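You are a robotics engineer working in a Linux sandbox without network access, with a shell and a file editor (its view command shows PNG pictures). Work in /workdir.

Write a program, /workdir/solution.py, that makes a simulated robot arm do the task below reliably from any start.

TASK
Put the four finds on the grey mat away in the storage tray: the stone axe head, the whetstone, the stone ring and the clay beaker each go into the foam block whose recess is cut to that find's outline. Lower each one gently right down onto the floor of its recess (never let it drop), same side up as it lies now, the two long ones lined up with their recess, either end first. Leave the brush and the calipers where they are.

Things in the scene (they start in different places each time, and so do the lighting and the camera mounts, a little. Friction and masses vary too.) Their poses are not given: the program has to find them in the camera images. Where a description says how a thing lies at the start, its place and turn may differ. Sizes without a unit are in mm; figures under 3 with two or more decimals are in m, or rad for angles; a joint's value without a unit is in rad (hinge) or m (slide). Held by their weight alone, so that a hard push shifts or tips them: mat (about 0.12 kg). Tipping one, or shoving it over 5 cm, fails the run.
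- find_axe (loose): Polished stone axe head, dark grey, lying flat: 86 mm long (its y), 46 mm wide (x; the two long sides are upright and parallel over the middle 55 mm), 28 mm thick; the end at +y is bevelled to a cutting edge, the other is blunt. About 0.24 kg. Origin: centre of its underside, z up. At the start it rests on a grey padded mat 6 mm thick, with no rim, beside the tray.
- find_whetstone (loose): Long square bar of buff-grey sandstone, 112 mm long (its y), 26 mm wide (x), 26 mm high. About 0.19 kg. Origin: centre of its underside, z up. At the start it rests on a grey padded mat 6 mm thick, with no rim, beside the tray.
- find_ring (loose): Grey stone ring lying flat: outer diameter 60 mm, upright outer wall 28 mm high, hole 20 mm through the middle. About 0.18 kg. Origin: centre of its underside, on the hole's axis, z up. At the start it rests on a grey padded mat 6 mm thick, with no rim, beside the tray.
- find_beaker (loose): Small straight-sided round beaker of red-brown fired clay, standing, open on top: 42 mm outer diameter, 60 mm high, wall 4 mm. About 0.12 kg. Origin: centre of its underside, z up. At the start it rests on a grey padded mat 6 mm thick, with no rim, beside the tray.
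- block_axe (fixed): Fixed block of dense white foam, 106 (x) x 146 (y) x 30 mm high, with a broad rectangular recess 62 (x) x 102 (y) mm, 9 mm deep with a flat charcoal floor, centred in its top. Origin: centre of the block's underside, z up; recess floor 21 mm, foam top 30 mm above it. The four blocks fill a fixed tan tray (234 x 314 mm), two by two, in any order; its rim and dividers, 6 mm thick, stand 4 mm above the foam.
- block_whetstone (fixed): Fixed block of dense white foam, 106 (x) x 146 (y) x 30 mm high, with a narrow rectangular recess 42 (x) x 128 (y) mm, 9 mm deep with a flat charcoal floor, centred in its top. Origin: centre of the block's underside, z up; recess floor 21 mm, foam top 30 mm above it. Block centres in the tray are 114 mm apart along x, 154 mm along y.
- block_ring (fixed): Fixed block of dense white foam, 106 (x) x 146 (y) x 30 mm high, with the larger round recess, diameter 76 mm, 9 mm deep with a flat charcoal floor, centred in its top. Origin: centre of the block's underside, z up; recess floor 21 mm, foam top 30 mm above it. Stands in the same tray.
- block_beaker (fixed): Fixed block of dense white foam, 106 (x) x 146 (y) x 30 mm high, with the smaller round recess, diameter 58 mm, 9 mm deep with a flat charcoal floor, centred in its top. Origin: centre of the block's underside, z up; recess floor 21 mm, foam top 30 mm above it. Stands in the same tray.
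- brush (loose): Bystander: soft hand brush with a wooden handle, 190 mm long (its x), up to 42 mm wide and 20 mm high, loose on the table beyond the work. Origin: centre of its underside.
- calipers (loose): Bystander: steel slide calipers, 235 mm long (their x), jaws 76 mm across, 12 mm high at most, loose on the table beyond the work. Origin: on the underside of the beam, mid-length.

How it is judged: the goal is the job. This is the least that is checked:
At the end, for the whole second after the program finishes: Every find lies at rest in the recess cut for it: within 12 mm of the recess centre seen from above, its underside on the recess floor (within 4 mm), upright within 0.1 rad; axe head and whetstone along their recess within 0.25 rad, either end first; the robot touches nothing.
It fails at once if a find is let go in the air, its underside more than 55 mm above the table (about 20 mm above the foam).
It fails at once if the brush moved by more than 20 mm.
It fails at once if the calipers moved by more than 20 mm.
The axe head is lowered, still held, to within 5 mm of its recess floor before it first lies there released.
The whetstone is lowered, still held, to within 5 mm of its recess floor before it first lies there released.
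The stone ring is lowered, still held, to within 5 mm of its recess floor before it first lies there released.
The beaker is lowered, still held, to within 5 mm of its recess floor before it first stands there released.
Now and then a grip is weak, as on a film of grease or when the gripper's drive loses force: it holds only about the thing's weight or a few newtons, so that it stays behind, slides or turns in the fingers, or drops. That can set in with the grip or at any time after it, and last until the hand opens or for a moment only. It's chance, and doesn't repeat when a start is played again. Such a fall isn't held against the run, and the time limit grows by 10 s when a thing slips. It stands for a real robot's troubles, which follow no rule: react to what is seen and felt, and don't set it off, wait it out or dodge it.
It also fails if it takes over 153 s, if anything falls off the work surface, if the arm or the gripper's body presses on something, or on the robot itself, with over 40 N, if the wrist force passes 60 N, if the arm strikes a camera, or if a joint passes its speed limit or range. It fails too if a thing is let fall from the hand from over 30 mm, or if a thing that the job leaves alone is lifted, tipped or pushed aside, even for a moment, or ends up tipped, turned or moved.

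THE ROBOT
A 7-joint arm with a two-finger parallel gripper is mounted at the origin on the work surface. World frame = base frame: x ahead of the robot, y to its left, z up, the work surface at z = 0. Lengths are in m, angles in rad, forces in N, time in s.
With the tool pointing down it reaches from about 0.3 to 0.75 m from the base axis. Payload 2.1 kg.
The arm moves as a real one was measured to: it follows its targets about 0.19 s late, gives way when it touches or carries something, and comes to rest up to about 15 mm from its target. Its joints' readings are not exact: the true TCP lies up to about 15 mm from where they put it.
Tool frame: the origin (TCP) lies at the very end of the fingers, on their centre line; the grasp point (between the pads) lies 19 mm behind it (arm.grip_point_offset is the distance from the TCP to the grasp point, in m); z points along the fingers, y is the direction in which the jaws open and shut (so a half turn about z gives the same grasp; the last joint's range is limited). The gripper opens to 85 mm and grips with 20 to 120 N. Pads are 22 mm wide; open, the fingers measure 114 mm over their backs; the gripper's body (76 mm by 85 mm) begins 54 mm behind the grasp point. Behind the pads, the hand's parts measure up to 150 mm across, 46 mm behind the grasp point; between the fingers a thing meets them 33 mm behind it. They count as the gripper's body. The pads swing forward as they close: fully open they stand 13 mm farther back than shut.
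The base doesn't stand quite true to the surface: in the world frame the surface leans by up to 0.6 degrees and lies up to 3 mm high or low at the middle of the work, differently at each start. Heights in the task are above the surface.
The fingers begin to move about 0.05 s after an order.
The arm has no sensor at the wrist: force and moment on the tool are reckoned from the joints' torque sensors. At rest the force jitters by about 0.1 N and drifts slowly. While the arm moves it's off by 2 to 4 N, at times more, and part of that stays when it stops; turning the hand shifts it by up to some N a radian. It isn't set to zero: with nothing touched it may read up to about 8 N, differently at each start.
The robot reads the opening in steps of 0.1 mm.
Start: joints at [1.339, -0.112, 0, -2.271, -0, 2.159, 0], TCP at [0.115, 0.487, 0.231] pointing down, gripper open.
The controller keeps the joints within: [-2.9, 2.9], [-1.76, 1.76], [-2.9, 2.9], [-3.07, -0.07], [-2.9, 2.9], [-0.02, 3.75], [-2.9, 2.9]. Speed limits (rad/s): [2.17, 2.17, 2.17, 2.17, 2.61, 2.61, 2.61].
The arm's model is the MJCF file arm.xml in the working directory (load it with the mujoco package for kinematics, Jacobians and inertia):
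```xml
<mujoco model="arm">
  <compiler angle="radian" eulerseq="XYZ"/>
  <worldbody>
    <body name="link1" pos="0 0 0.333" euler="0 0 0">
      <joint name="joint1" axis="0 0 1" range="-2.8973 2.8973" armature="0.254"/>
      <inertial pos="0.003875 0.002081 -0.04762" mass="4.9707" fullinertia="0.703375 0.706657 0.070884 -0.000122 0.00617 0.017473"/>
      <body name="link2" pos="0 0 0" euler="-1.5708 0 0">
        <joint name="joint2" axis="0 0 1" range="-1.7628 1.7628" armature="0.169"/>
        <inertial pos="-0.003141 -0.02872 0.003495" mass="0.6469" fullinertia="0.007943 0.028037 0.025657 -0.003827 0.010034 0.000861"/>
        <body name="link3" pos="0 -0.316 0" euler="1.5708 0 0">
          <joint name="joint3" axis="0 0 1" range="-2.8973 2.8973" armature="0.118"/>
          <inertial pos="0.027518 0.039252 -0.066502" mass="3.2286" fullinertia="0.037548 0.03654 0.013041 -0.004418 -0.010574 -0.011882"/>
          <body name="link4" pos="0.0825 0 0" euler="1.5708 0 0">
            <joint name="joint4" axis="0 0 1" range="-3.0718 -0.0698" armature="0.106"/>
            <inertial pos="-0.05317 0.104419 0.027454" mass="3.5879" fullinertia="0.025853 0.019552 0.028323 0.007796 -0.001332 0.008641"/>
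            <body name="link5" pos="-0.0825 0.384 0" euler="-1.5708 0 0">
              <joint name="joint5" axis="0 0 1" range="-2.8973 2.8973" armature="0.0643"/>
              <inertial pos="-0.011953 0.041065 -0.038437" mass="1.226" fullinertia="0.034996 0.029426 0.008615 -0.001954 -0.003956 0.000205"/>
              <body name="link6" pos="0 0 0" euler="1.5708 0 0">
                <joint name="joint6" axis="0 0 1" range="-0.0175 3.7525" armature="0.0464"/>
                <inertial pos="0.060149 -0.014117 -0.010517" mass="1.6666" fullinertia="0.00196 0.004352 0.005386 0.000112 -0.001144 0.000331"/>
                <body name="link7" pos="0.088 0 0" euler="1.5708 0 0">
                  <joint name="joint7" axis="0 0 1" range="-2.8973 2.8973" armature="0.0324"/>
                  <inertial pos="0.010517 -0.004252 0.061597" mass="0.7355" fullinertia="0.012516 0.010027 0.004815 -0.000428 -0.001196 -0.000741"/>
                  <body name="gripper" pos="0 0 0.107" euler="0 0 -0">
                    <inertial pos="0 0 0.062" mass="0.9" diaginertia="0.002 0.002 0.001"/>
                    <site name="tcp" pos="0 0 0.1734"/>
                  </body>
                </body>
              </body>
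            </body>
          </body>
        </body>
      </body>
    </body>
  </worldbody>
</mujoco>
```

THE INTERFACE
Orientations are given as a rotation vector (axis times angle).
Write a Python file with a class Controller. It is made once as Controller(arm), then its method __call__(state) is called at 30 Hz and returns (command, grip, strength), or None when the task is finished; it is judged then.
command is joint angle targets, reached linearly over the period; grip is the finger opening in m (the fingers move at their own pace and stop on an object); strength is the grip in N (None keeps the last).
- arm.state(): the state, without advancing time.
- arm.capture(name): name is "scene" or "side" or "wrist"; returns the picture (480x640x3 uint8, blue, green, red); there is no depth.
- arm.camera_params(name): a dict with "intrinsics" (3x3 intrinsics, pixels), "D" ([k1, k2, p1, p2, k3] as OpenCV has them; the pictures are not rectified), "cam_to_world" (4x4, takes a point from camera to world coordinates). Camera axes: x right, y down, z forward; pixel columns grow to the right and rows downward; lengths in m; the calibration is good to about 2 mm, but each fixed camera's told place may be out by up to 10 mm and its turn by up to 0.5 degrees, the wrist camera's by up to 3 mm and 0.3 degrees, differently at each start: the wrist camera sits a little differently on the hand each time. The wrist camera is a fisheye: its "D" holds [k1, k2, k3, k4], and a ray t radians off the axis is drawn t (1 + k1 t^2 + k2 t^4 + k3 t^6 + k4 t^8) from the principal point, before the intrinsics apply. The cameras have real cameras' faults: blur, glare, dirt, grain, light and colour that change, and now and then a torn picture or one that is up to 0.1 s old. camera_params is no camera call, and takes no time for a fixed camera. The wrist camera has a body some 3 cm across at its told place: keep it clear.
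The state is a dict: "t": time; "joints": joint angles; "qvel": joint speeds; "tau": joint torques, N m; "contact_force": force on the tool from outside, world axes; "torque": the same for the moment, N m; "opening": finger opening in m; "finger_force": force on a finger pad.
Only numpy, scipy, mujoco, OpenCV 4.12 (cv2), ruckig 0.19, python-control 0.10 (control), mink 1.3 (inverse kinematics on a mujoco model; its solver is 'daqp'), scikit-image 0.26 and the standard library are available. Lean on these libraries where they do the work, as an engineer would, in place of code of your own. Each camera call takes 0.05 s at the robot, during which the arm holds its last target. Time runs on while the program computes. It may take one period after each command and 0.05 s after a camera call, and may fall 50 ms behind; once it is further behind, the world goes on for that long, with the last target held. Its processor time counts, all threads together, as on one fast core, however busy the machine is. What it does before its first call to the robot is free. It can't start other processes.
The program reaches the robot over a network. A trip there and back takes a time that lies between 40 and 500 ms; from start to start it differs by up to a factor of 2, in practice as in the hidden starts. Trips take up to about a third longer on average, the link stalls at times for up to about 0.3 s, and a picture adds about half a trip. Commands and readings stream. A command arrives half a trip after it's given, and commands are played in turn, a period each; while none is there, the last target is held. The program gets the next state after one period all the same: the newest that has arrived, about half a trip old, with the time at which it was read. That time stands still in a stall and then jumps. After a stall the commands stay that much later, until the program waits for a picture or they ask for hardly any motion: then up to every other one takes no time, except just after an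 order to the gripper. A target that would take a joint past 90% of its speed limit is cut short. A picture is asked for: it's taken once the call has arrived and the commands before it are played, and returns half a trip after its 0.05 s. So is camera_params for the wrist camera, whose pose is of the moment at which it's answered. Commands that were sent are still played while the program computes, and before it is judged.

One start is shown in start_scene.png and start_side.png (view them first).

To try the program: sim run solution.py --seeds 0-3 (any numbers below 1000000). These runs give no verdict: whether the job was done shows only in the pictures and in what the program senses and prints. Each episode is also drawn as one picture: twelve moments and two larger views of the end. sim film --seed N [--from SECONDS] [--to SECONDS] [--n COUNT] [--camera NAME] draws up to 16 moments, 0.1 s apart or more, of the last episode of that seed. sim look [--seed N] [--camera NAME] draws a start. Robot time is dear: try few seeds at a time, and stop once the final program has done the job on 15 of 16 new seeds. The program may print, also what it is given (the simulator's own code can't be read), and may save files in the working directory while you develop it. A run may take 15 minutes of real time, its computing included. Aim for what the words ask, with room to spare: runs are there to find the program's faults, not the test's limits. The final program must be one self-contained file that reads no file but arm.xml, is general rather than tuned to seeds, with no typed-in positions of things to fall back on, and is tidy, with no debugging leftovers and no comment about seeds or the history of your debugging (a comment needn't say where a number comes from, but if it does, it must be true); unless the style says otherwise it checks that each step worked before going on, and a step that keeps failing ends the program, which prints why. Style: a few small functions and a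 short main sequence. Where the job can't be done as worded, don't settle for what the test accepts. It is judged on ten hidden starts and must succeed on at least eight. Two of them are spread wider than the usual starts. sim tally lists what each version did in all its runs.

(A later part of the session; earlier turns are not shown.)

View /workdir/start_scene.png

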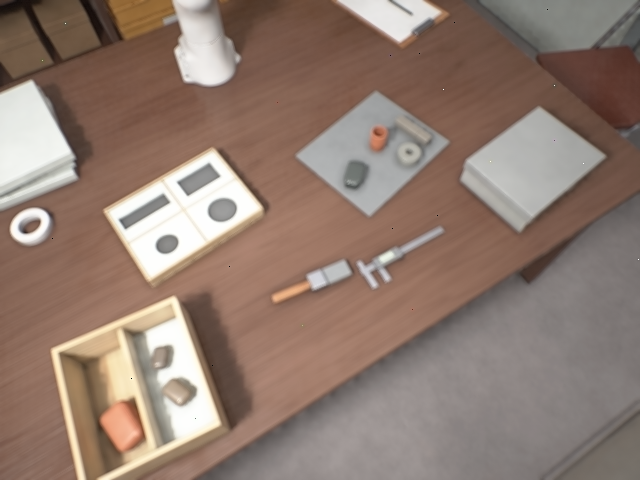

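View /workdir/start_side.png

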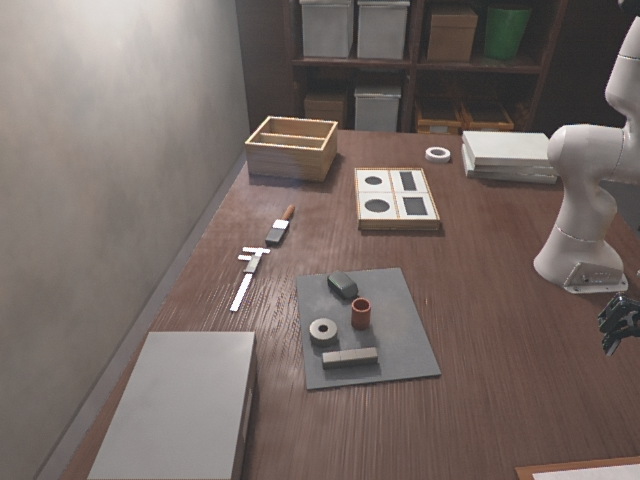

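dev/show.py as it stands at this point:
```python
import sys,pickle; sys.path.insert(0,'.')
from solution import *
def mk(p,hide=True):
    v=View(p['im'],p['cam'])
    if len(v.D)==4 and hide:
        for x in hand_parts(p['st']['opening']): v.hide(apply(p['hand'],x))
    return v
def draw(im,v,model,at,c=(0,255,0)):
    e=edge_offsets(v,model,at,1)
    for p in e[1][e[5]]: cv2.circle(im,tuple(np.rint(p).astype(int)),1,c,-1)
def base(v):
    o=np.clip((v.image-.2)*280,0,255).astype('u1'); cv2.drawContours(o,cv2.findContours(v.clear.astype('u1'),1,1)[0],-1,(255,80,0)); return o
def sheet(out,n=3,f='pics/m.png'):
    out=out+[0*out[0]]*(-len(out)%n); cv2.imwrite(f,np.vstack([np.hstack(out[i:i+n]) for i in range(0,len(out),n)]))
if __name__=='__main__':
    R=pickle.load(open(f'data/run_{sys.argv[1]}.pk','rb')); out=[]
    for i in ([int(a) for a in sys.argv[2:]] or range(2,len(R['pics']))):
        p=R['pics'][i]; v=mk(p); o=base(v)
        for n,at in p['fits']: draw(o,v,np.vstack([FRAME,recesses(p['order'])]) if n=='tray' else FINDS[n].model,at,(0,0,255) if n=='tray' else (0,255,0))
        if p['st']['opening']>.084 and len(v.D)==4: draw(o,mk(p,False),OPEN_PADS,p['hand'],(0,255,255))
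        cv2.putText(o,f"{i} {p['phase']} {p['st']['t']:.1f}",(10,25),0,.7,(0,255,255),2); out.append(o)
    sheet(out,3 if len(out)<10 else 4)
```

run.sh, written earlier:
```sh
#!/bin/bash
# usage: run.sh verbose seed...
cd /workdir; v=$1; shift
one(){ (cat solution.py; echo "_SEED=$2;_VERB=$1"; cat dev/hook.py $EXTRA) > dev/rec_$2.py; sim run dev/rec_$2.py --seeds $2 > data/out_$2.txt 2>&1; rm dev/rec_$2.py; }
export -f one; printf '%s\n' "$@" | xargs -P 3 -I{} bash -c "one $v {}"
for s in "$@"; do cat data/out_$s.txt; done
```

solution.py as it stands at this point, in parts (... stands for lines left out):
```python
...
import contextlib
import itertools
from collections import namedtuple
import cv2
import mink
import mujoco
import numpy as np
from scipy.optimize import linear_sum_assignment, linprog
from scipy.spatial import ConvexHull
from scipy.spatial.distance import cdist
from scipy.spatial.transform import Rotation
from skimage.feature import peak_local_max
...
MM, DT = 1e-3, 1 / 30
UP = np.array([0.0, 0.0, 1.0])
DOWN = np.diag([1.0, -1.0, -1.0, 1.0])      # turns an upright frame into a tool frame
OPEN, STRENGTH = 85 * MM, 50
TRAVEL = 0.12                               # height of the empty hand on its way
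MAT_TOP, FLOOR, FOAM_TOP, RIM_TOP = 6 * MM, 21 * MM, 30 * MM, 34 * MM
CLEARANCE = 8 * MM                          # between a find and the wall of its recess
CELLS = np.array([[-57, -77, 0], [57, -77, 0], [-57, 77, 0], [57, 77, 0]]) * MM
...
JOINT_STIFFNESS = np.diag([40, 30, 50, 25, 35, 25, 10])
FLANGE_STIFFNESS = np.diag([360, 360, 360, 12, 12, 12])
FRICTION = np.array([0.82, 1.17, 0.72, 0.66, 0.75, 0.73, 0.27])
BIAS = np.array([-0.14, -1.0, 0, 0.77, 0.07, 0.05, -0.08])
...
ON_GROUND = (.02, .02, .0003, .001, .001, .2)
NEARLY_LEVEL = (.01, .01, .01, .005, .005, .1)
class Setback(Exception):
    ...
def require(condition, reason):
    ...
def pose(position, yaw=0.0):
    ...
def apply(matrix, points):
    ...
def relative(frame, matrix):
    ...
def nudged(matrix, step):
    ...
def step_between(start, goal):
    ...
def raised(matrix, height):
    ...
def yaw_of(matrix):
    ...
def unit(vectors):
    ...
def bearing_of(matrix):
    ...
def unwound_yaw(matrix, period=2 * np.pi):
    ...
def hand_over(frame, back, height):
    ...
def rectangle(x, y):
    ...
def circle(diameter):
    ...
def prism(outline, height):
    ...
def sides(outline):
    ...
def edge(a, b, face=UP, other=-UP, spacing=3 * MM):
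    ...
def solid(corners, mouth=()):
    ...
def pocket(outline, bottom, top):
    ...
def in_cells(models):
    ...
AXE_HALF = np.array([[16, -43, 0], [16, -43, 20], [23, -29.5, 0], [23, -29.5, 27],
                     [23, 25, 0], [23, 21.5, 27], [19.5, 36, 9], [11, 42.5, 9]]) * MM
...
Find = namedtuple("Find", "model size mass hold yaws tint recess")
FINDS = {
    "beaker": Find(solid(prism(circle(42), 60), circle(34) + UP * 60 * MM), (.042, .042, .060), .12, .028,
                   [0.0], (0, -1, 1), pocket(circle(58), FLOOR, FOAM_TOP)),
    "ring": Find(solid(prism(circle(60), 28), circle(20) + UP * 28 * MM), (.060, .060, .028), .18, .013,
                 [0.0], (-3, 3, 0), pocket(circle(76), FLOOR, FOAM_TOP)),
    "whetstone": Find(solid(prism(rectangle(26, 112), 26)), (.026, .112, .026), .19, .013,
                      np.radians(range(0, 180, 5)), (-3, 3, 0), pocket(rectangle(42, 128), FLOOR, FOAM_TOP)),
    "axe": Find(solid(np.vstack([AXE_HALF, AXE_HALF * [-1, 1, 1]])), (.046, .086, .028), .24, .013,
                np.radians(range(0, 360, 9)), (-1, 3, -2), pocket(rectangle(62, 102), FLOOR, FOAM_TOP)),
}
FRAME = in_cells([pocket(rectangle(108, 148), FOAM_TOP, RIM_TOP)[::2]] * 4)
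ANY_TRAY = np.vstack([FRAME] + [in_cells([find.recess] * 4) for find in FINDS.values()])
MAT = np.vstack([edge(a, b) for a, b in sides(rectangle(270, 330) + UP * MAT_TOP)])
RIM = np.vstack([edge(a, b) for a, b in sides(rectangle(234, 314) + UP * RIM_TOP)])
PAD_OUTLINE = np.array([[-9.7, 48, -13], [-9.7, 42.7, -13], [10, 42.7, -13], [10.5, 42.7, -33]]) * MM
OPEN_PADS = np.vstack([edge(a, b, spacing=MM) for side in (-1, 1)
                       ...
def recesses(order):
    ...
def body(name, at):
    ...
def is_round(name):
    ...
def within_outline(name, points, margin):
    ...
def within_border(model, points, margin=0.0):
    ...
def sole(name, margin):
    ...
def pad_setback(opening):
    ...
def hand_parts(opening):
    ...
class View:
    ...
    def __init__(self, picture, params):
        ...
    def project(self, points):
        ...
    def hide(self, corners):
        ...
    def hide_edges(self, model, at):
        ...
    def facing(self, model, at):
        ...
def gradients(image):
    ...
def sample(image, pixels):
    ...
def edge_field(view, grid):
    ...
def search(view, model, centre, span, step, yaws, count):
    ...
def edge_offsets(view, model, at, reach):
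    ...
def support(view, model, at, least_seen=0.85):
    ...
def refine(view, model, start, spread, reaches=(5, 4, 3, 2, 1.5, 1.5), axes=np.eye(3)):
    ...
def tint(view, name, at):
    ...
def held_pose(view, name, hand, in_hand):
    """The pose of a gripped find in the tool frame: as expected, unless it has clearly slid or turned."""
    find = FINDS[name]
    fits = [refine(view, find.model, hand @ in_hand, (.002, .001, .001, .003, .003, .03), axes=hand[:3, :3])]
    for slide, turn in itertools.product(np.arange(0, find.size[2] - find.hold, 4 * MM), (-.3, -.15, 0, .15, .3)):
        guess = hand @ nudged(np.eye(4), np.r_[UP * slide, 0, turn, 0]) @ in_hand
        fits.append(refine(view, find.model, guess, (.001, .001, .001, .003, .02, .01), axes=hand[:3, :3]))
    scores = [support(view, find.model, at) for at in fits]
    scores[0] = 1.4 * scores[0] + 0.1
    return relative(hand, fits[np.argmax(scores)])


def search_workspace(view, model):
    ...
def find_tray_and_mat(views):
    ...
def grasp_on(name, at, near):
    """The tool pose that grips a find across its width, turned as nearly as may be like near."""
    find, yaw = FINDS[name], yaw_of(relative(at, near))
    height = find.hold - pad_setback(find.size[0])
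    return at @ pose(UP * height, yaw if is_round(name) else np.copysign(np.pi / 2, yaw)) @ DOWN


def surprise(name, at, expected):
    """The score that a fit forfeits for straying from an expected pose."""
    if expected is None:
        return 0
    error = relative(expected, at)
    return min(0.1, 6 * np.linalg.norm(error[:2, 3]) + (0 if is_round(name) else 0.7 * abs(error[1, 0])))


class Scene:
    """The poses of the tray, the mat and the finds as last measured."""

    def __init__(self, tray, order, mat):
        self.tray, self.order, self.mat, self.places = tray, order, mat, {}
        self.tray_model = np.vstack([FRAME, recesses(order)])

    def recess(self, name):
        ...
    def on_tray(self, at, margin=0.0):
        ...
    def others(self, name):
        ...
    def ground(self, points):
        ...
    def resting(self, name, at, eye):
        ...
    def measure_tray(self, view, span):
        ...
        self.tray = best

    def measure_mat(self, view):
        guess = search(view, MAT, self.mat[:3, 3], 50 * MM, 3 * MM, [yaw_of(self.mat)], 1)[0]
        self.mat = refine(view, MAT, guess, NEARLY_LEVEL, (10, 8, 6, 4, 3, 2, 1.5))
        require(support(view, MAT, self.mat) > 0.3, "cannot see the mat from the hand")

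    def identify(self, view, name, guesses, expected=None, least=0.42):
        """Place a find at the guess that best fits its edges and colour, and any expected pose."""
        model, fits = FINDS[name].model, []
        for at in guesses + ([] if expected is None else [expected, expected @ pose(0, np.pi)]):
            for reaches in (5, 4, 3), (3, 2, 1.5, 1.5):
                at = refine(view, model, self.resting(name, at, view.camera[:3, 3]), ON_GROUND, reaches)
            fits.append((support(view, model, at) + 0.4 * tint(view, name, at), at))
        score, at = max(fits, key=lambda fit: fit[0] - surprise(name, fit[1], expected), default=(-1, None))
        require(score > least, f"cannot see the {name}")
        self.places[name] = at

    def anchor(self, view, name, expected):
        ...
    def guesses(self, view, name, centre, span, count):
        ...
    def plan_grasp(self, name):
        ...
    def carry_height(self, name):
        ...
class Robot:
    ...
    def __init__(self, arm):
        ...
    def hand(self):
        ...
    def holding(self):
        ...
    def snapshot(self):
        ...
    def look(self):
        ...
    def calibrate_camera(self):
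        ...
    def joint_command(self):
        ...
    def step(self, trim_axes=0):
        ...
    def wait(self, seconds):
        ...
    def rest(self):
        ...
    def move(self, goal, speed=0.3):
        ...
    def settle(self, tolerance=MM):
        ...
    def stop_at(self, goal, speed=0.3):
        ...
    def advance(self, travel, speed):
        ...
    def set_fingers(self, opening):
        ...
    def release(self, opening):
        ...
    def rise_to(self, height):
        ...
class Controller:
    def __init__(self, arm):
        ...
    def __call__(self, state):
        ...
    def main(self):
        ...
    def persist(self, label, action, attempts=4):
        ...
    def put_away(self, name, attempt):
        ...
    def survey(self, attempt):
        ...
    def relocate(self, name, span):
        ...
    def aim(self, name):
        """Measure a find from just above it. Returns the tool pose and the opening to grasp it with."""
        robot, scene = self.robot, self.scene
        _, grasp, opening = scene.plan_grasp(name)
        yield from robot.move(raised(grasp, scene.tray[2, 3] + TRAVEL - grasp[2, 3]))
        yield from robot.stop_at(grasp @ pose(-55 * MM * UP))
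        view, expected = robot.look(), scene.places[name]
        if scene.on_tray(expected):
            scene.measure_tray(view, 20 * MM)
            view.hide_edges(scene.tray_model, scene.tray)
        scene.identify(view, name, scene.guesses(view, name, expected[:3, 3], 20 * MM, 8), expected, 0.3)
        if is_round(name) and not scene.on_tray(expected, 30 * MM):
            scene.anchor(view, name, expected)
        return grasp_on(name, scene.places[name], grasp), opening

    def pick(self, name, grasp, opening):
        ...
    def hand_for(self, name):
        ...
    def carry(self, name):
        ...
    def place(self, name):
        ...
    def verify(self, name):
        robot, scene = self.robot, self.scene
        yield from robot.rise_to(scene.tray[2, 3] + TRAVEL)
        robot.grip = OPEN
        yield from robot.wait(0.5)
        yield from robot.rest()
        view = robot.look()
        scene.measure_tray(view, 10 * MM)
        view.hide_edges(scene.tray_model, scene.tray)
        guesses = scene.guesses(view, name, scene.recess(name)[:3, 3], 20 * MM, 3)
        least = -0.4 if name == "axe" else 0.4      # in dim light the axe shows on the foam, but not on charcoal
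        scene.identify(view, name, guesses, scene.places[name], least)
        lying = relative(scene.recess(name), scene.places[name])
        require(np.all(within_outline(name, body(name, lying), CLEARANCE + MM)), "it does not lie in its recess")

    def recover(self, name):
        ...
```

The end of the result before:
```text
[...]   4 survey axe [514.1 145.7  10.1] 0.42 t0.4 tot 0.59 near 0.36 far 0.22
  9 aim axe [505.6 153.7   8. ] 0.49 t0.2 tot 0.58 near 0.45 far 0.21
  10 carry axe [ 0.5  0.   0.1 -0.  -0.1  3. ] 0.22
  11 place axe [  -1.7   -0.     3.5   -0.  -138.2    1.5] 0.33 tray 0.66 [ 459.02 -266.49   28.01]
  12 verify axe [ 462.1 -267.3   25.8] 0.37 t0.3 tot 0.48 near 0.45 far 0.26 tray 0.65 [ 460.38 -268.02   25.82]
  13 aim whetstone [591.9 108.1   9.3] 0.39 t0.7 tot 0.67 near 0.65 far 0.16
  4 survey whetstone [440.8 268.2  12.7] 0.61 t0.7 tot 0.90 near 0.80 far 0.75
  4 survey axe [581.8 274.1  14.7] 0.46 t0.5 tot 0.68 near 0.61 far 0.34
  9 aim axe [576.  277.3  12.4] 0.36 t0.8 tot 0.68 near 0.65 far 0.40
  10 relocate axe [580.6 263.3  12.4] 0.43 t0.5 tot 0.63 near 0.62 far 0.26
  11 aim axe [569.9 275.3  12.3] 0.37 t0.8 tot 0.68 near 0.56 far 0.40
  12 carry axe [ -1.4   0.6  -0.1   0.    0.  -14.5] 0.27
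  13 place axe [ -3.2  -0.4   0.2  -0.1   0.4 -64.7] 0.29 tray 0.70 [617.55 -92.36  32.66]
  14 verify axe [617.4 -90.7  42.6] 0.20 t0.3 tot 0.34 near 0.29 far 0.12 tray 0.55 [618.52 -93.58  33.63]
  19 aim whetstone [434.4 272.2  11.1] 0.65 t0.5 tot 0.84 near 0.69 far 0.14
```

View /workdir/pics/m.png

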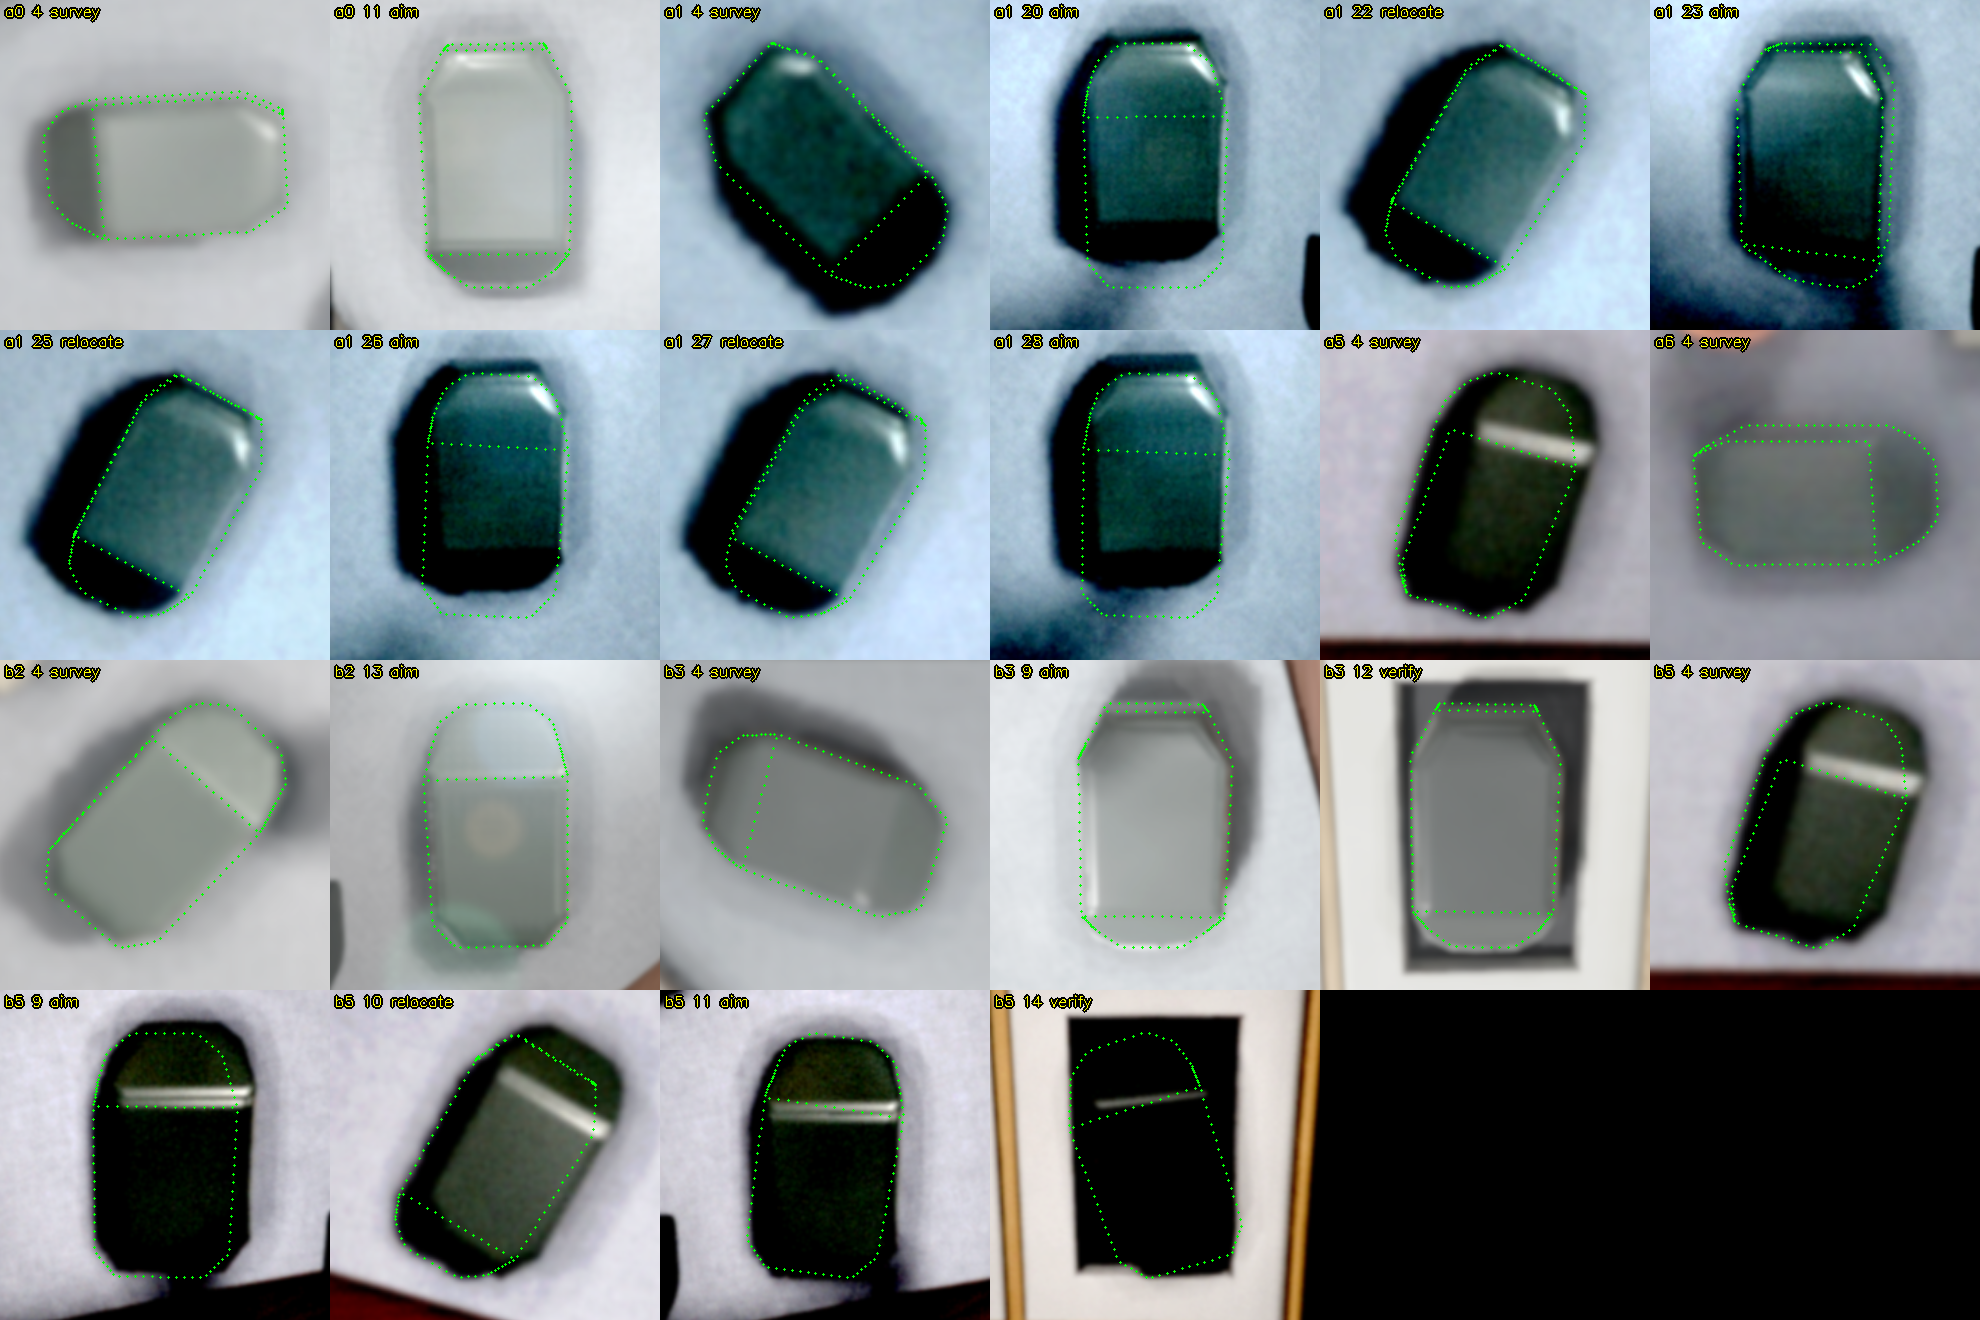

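```bash
cd /workdir; python - <<'E'
s=open('solution.py').read()
def rep(a,b):
    global s
    assert a in s,a; s=s.replace(a,b)
def cut(a,b,new):
    global s
    i=s.index(a); j=s.index(b,i) if b else len(s); s=s[:i]+new+s[j:]
cut('def surprise','class Scene','''def surprise(name, at, expected):
    """How far a fit strays from an expected pose, from 0 to 1."""
    if expected is None:
        return 0
    error = relative(expected, at)
    turned = 0 if is_round(name) else (error[1, 0] / 0.13) ** 2 + 0.3 * (error[0, 0] < 0)
    return min(1, np.sum((error[:2, 3] / (12 * MM)) ** 2) + turned)


''')
rep("expected=None, least=0.42):","expected=None, least=0.42, trust=0.08):")
rep("        score, at = max(fits, key=lambda fit: fit[0] - surprise(name, fit[1], expected), default=(-1, None))","        score, at = max(fits, key=lambda f: f[0] - trust * surprise(name, f[1], expected), default=(-1, None))")
rep("scene.places[name], least)","scene.places[name], least, trust=0.18)"); rep("expected, 0.3)","expected, least=0.3)")
rep('require(np.all(within_outline(name, body(name, lying), CLEARANCE + MM)), "it does not lie in its recess")','''lined_up = is_round(name) or abs(lying[1, 0]) < 0.2
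        require(np.linalg.norm(lying[:2, 3]) < CLEARANCE and lined_up, "it does not lie in its recess")''')
rep("1.4 * scores[0] + 0.1","1.5 * scores[0] + 0.14")
open('solution.py','w').write(s)
E
time dev/run.sh 0 1 2 4 7 8 11
```

```text
seed 1: ran (124.32 s, 7.09 s of it while the program computed)
  peaks (forces smoothed over 0.04 s; joint_speed as a share of its limit): {'wrist_N': 8.82, 'joint_speed': 0.66}
  printed:
    23.8 s, beaker: the grip gave way
        id beaker [521.2  22.5  12.8 -13.5   5.5   5. ] sup 0.73 tint 0.55
        touch beaker True [  0.4  -0.1   1.6  -2.2 -10.2] inhand [ 0.7 -0.5 26.7]
        IN RECESS beaker [ 0.6 -0.7 -0.   0.5  0.1 32.8] sup 0.38
        touch whetstone True [ 0.3 -0.6  2.1 -0.1 -9.1] inhand [ 1.  -0.3 14. ]
        IN RECESS whetstone [  1.   -0.8  -0.1   0.   -0.  179.6] sup 0.50
    80.5 s, axe: the grip gave way
        id axe [501.8 148.4  11.3 -13.2   5.9 -71.5] sup 0.38 tint 0.45
        touch axe True [ 1.5 -1.1 -1.9 -3.6  2.8] inhand [-1.5 -0.1 10.8]
        IN RECESS axe [ 1.5 -1.5  0.   0.   0.  -0.4] sup 0.41
        touch ring True [ 1.4 -0.9 -2.5  0.6 -0.7] inhand [-0.7 -0.2  9.3]
        IN RECESS ring [  0.9  -0.4  -0.    0.1  -0.1 166.5] sup 0.22
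    All four finds are in their recesses.
    mount [-2.  -3.7  0.3]
seed 1 drawn, picture: /workdir/pics/film_36_1.png
1 run
seed 2: ran (97.15 s, 6.38 s of it while the program computed)
  peaks (forces smoothed over 0.04 s; joint_speed as a share of its limit): {'wrist_N': 7.09, 'joint_speed': 0.73}
  printed:
        touch beaker True [ -0.4   0.6   1.2 -13.2  -7.5] inhand [-0.4 -0.  27.1]
        IN RECESS beaker [  -1.4    0.9   -0.    -0.     0.2 -142.5] sup 0.66
        touch whetstone True [ -0.9  -0.4   2.4 -14.1  -6.4] inhand [ 1.1  0.3 13.8]
        IN RECESS whetstone [  -2.7    0.3    0.1    0.     0.  -179.4] sup 0.61
        touch axe True [-1.2 -0.7  0.6  2.2  1.4] inhand [-1.3  0.7 12. ]
        IN RECESS axe [  -2.2    0.7   -0.     0.    -0.  -179.6] sup 0.44
        touch ring True [-2.1 -0.2 -0.1  1.9 -3.5] inhand [-1.1  0.   8.3]
        IN RECESS ring [  -0.9   -0.8    0.    -0.1    0.2 -166.6] sup 0.61
    All four finds are in their recesses.
    mount [-3.  -1.3 -0.1]
seed 2 drawn, picture: /workdir/pics/film_35_2.png
1 run
seed 4: ran (126.92 s, 7.97 s of it while the program computed)
  peaks (forces smoothed over 0.04 s; joint_speed as a share of its limit): {'wrist_N': 7.29, 'joint_speed': 0.52}
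  printed:
        touch beaker True [-0.4 -0.1 -0.3 -7.4 -1.1] inhand [-0.4 -0.  26.6]
        IN RECESS beaker [ -0.9   0.3  -0.1  -0.    0.3 175.9] sup 0.72
    40.7 s, whetstone: the grip gave way
        id whetstone [ 603.5 -200.8   14.4  -12.5    6.6   50.4] sup 0.63 tint 0.75
        touch whetstone True [-1.1 -0.2  1.5 -9.3 -2.2] inhand [-1.5  0.2 13.6]
        IN RECESS whetstone [ -2.6  12.8   4.6   0.3 -83.3   0.2] sup 0.46
    62.1 s, whetstone: it does not lie in its recess
        id whetstone [580.8 195.5  36.6   0.1  -0.5 174.1] sup 0.59 tint 0.74
        touch whetstone True [-0.2 -0.7  0.6 -1.2 -0.8] inhand [ 0.3 -0.  13.5]
        IN RECESS whetstone [-0.6 -0.5  0.  -0.  -0.   0.7] sup 0.59
        touch ring True [-0.9 -0.8 -0.2  3.   3.9] inhand [-1.1  0.1  9.2]
        IN RECESS ring [  -0.8   -0.8    0.     0.1   -0.  -170.4] sup 0.63
        touch axe True [-0.2 -0.   1.5  1.2  0.4] inhand [-1.6 -0.4  9.9]
        IN RECESS axe [  -0.8    1.1    0.1   -0.     0.  -178.8] sup 0.50
    All four finds are in their recesses.
    mount [-0.3 -1.8 -1.8]
seed 4 drawn, picture: /workdir/pics/film_34_4.png
1 run
seed 7: ran (113.45 s, 7.98 s of it while the program computed)
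  peaks (forces smoothed over 0.04 s; joint_speed as a share of its limit): {'wrist_N': 7.62, 'joint_speed': 0.62}
  printed:
    8.7 s, survey: cannot see the whetstone
        touch beaker True [-0.3 -0.6 -2.2 -2.7  1.7] inhand [-1.   0.  26.4]
        IN RECESS beaker [   0.3    0.3   -0.1    0.2    0.  -169.6] sup 0.65
    47.6 s, whetstone: the grip is too weak to lift it
        id whetstone [603.2  28.2  14.8 -13.7  -0.6 142.7] sup 0.61 tint 0.81
        touch whetstone True [-1.   0.4  2.   6.7  0. ] inhand [-0.8 -0.1 13.1]
        IN RECESS whetstone [-1.6  0.5  0.1  0.   0.  -0.2] sup 0.70
        touch ring True [-1.  -0.3 -0.4  0.2 -1. ] inhand [-2.3  0.1  8. ]
        IN RECESS ring [  -1.3    0.5    0.     0.    -0.1 -177.3] sup 0.64
        touch axe True [-0.3 -0.2 -1.  -5.1  5.8] inhand [-2.3  0.4  9.2]
        IN RECESS axe [-1.1 -0.6  0.1 -0.  -0.  -0.3] sup 0.51
    All four finds are in their recesses.
    mount [-0.3 -2.5  1.3]
seed 7 drawn, picture: /workdir/pics/film_37_7.png
1 run
seed 8: ran (113.84 s, 7.53 s of it while the program computed)
  peaks (forces smoothed over 0.04 s; joint_speed as a share of its limit): {'wrist_N': 6.78, 'joint_speed': 0.6}
  printed:
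        touch beaker True [ 0.8 -0.1  1.1  1.4  2.5] inhand [-0.3  0.1 26.2]
        IN RECESS beaker [   1.9    0.5   -0.     0.2   -0.9 -154.8] sup 0.70
        touch axe True [ 2.5  0.3 -2.1 -6.3 -0.6] inhand [-1.  -0.7  9.5]
        IN RECESS axe [ 1.4 -0.3  0.1 -0.  -0.1 -0.2] sup 0.42
        touch whetstone True [ 1.3  0.5 -4.1 -2.8  0.3] inhand [ 0.2  0.  13.6]
        IN RECESS whetstone [ 1.6 13.4  0.  -0.   0.  -0.3] sup 0.52
    70.5 s, whetstone: it does not lie in its recess
        id whetstone [421.9 221.4  33.1  -9.1  -3.2   5.2] sup 0.74 tint 0.06
        held whetstone [ 3.5  0.1  0.4 -0.  -0.1  6.6] 0.32
        touch whetstone True [ 0.4 -0.1 -0.2  3.6  3.8] inhand [ 3.   0.1 14.1]
        IN RECESS whetstone [ 1.2 -2.   0.  -0.   0.   0.3] sup 0.59
        touch ring True [ 1.6 -0.2 -0.6 -5.6 -2.5] inhand [-1.3 -0.3  8.8]
        IN RECESS ring [ 1.2 -1.   0.1 -0.1  0.  -2. ] sup 0.63
    All four finds are in their recesses.
    mount [-1.2 -2.9  0.9]
seed 8 drawn, picture: /workdir/pics/film_38_8.png
1 run
seed 11: ran (36.37 s, 9.46 s of it while the program computed)
  peaks (forces smoothed over 0.04 s; joint_speed as a share of its limit): {'wrist_N': 1.13, 'joint_speed': 0.42}
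  printed:
    7.7 s, survey: cannot see the axe
    16.1 s, survey: cannot see the axe
    24.5 s, survey: cannot see the axe
    34.0 s, survey: cannot see the axe
    Stopped: survey failed 4 times
    mount [-2.7 -1.  -0.1]
seed 11 drawn, picture: /workdir/pics/film_39_11.png
1 run

real	6m27.528s
user	0m0.302s
sys	0m0.142s
```

```bash
cd /workdir; for s in 1 2 4 7 8 11; do cp data/run_$s.pk data/old/c$s.pk; done; cat > dev/t7.py <<'E'
import sys; sys.path.insert(0,'dev')
from show import *
out=[]
def add(s,ph,k=0):
    P=[p for p in pickle.load(open(f'data/run_{s}.pk','rb'))['pics'] if p['phase']==ph]; p=P[k]; v=mk(p); o=base(v); print(v.noise,p['im'].mean())
    for n,at in p['fits']: draw(o,v,np.vstack([FRAME,recesses(p['order'])]) if n=='tray' else FINDS[n].model,at,(0,0,255) if n=='tray' else (0,255,0))
    out.append(o)
def dips(*S):
  for s in S:
    L=[l for l in pickle.load(open(f'data/run_{s}.pk','rb'))['log'] if l[5][0] in('carry','place') and l[0]['finger_force']<42]
    print(s,[(round(l[0]['t'],2),round(l[0]['finger_force'])) for l in L[:4]+L[4::10]])
if __name__=='__main__':
    exec(sys.argv[1]); sheet(out)
E
python dev/t7.py "S=('survey',None);W=('verify','whetstone');add(11,S,4);add(7,S,4);add(7,S,9);add(4,W);add(8,W);add(1,('verify','ring'));dips(1,2,4,7,8)"
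```

View /workdir/pics/m.png

```text
Traceback (most recent call last):
  File "/workdir/dev/t7.py", line 13, in <module>
    exec(sys.argv[1]); sheet(out)
    ~~~~^^^^^^^^^^^^^
  File "<string>", line 1, in <module>
  File "/workdir/dev/t7.py", line 5, in add
    P=[p for p in pickle.load(open(f'data/run_{s}.pk','rb'))['pics'] if p['phase']==ph]; p=P[k]; v=mk(p); o=base(v); print(v.noise,p['im'].mean())
                                                                                           ~^^^
IndexError: list index out of range
```

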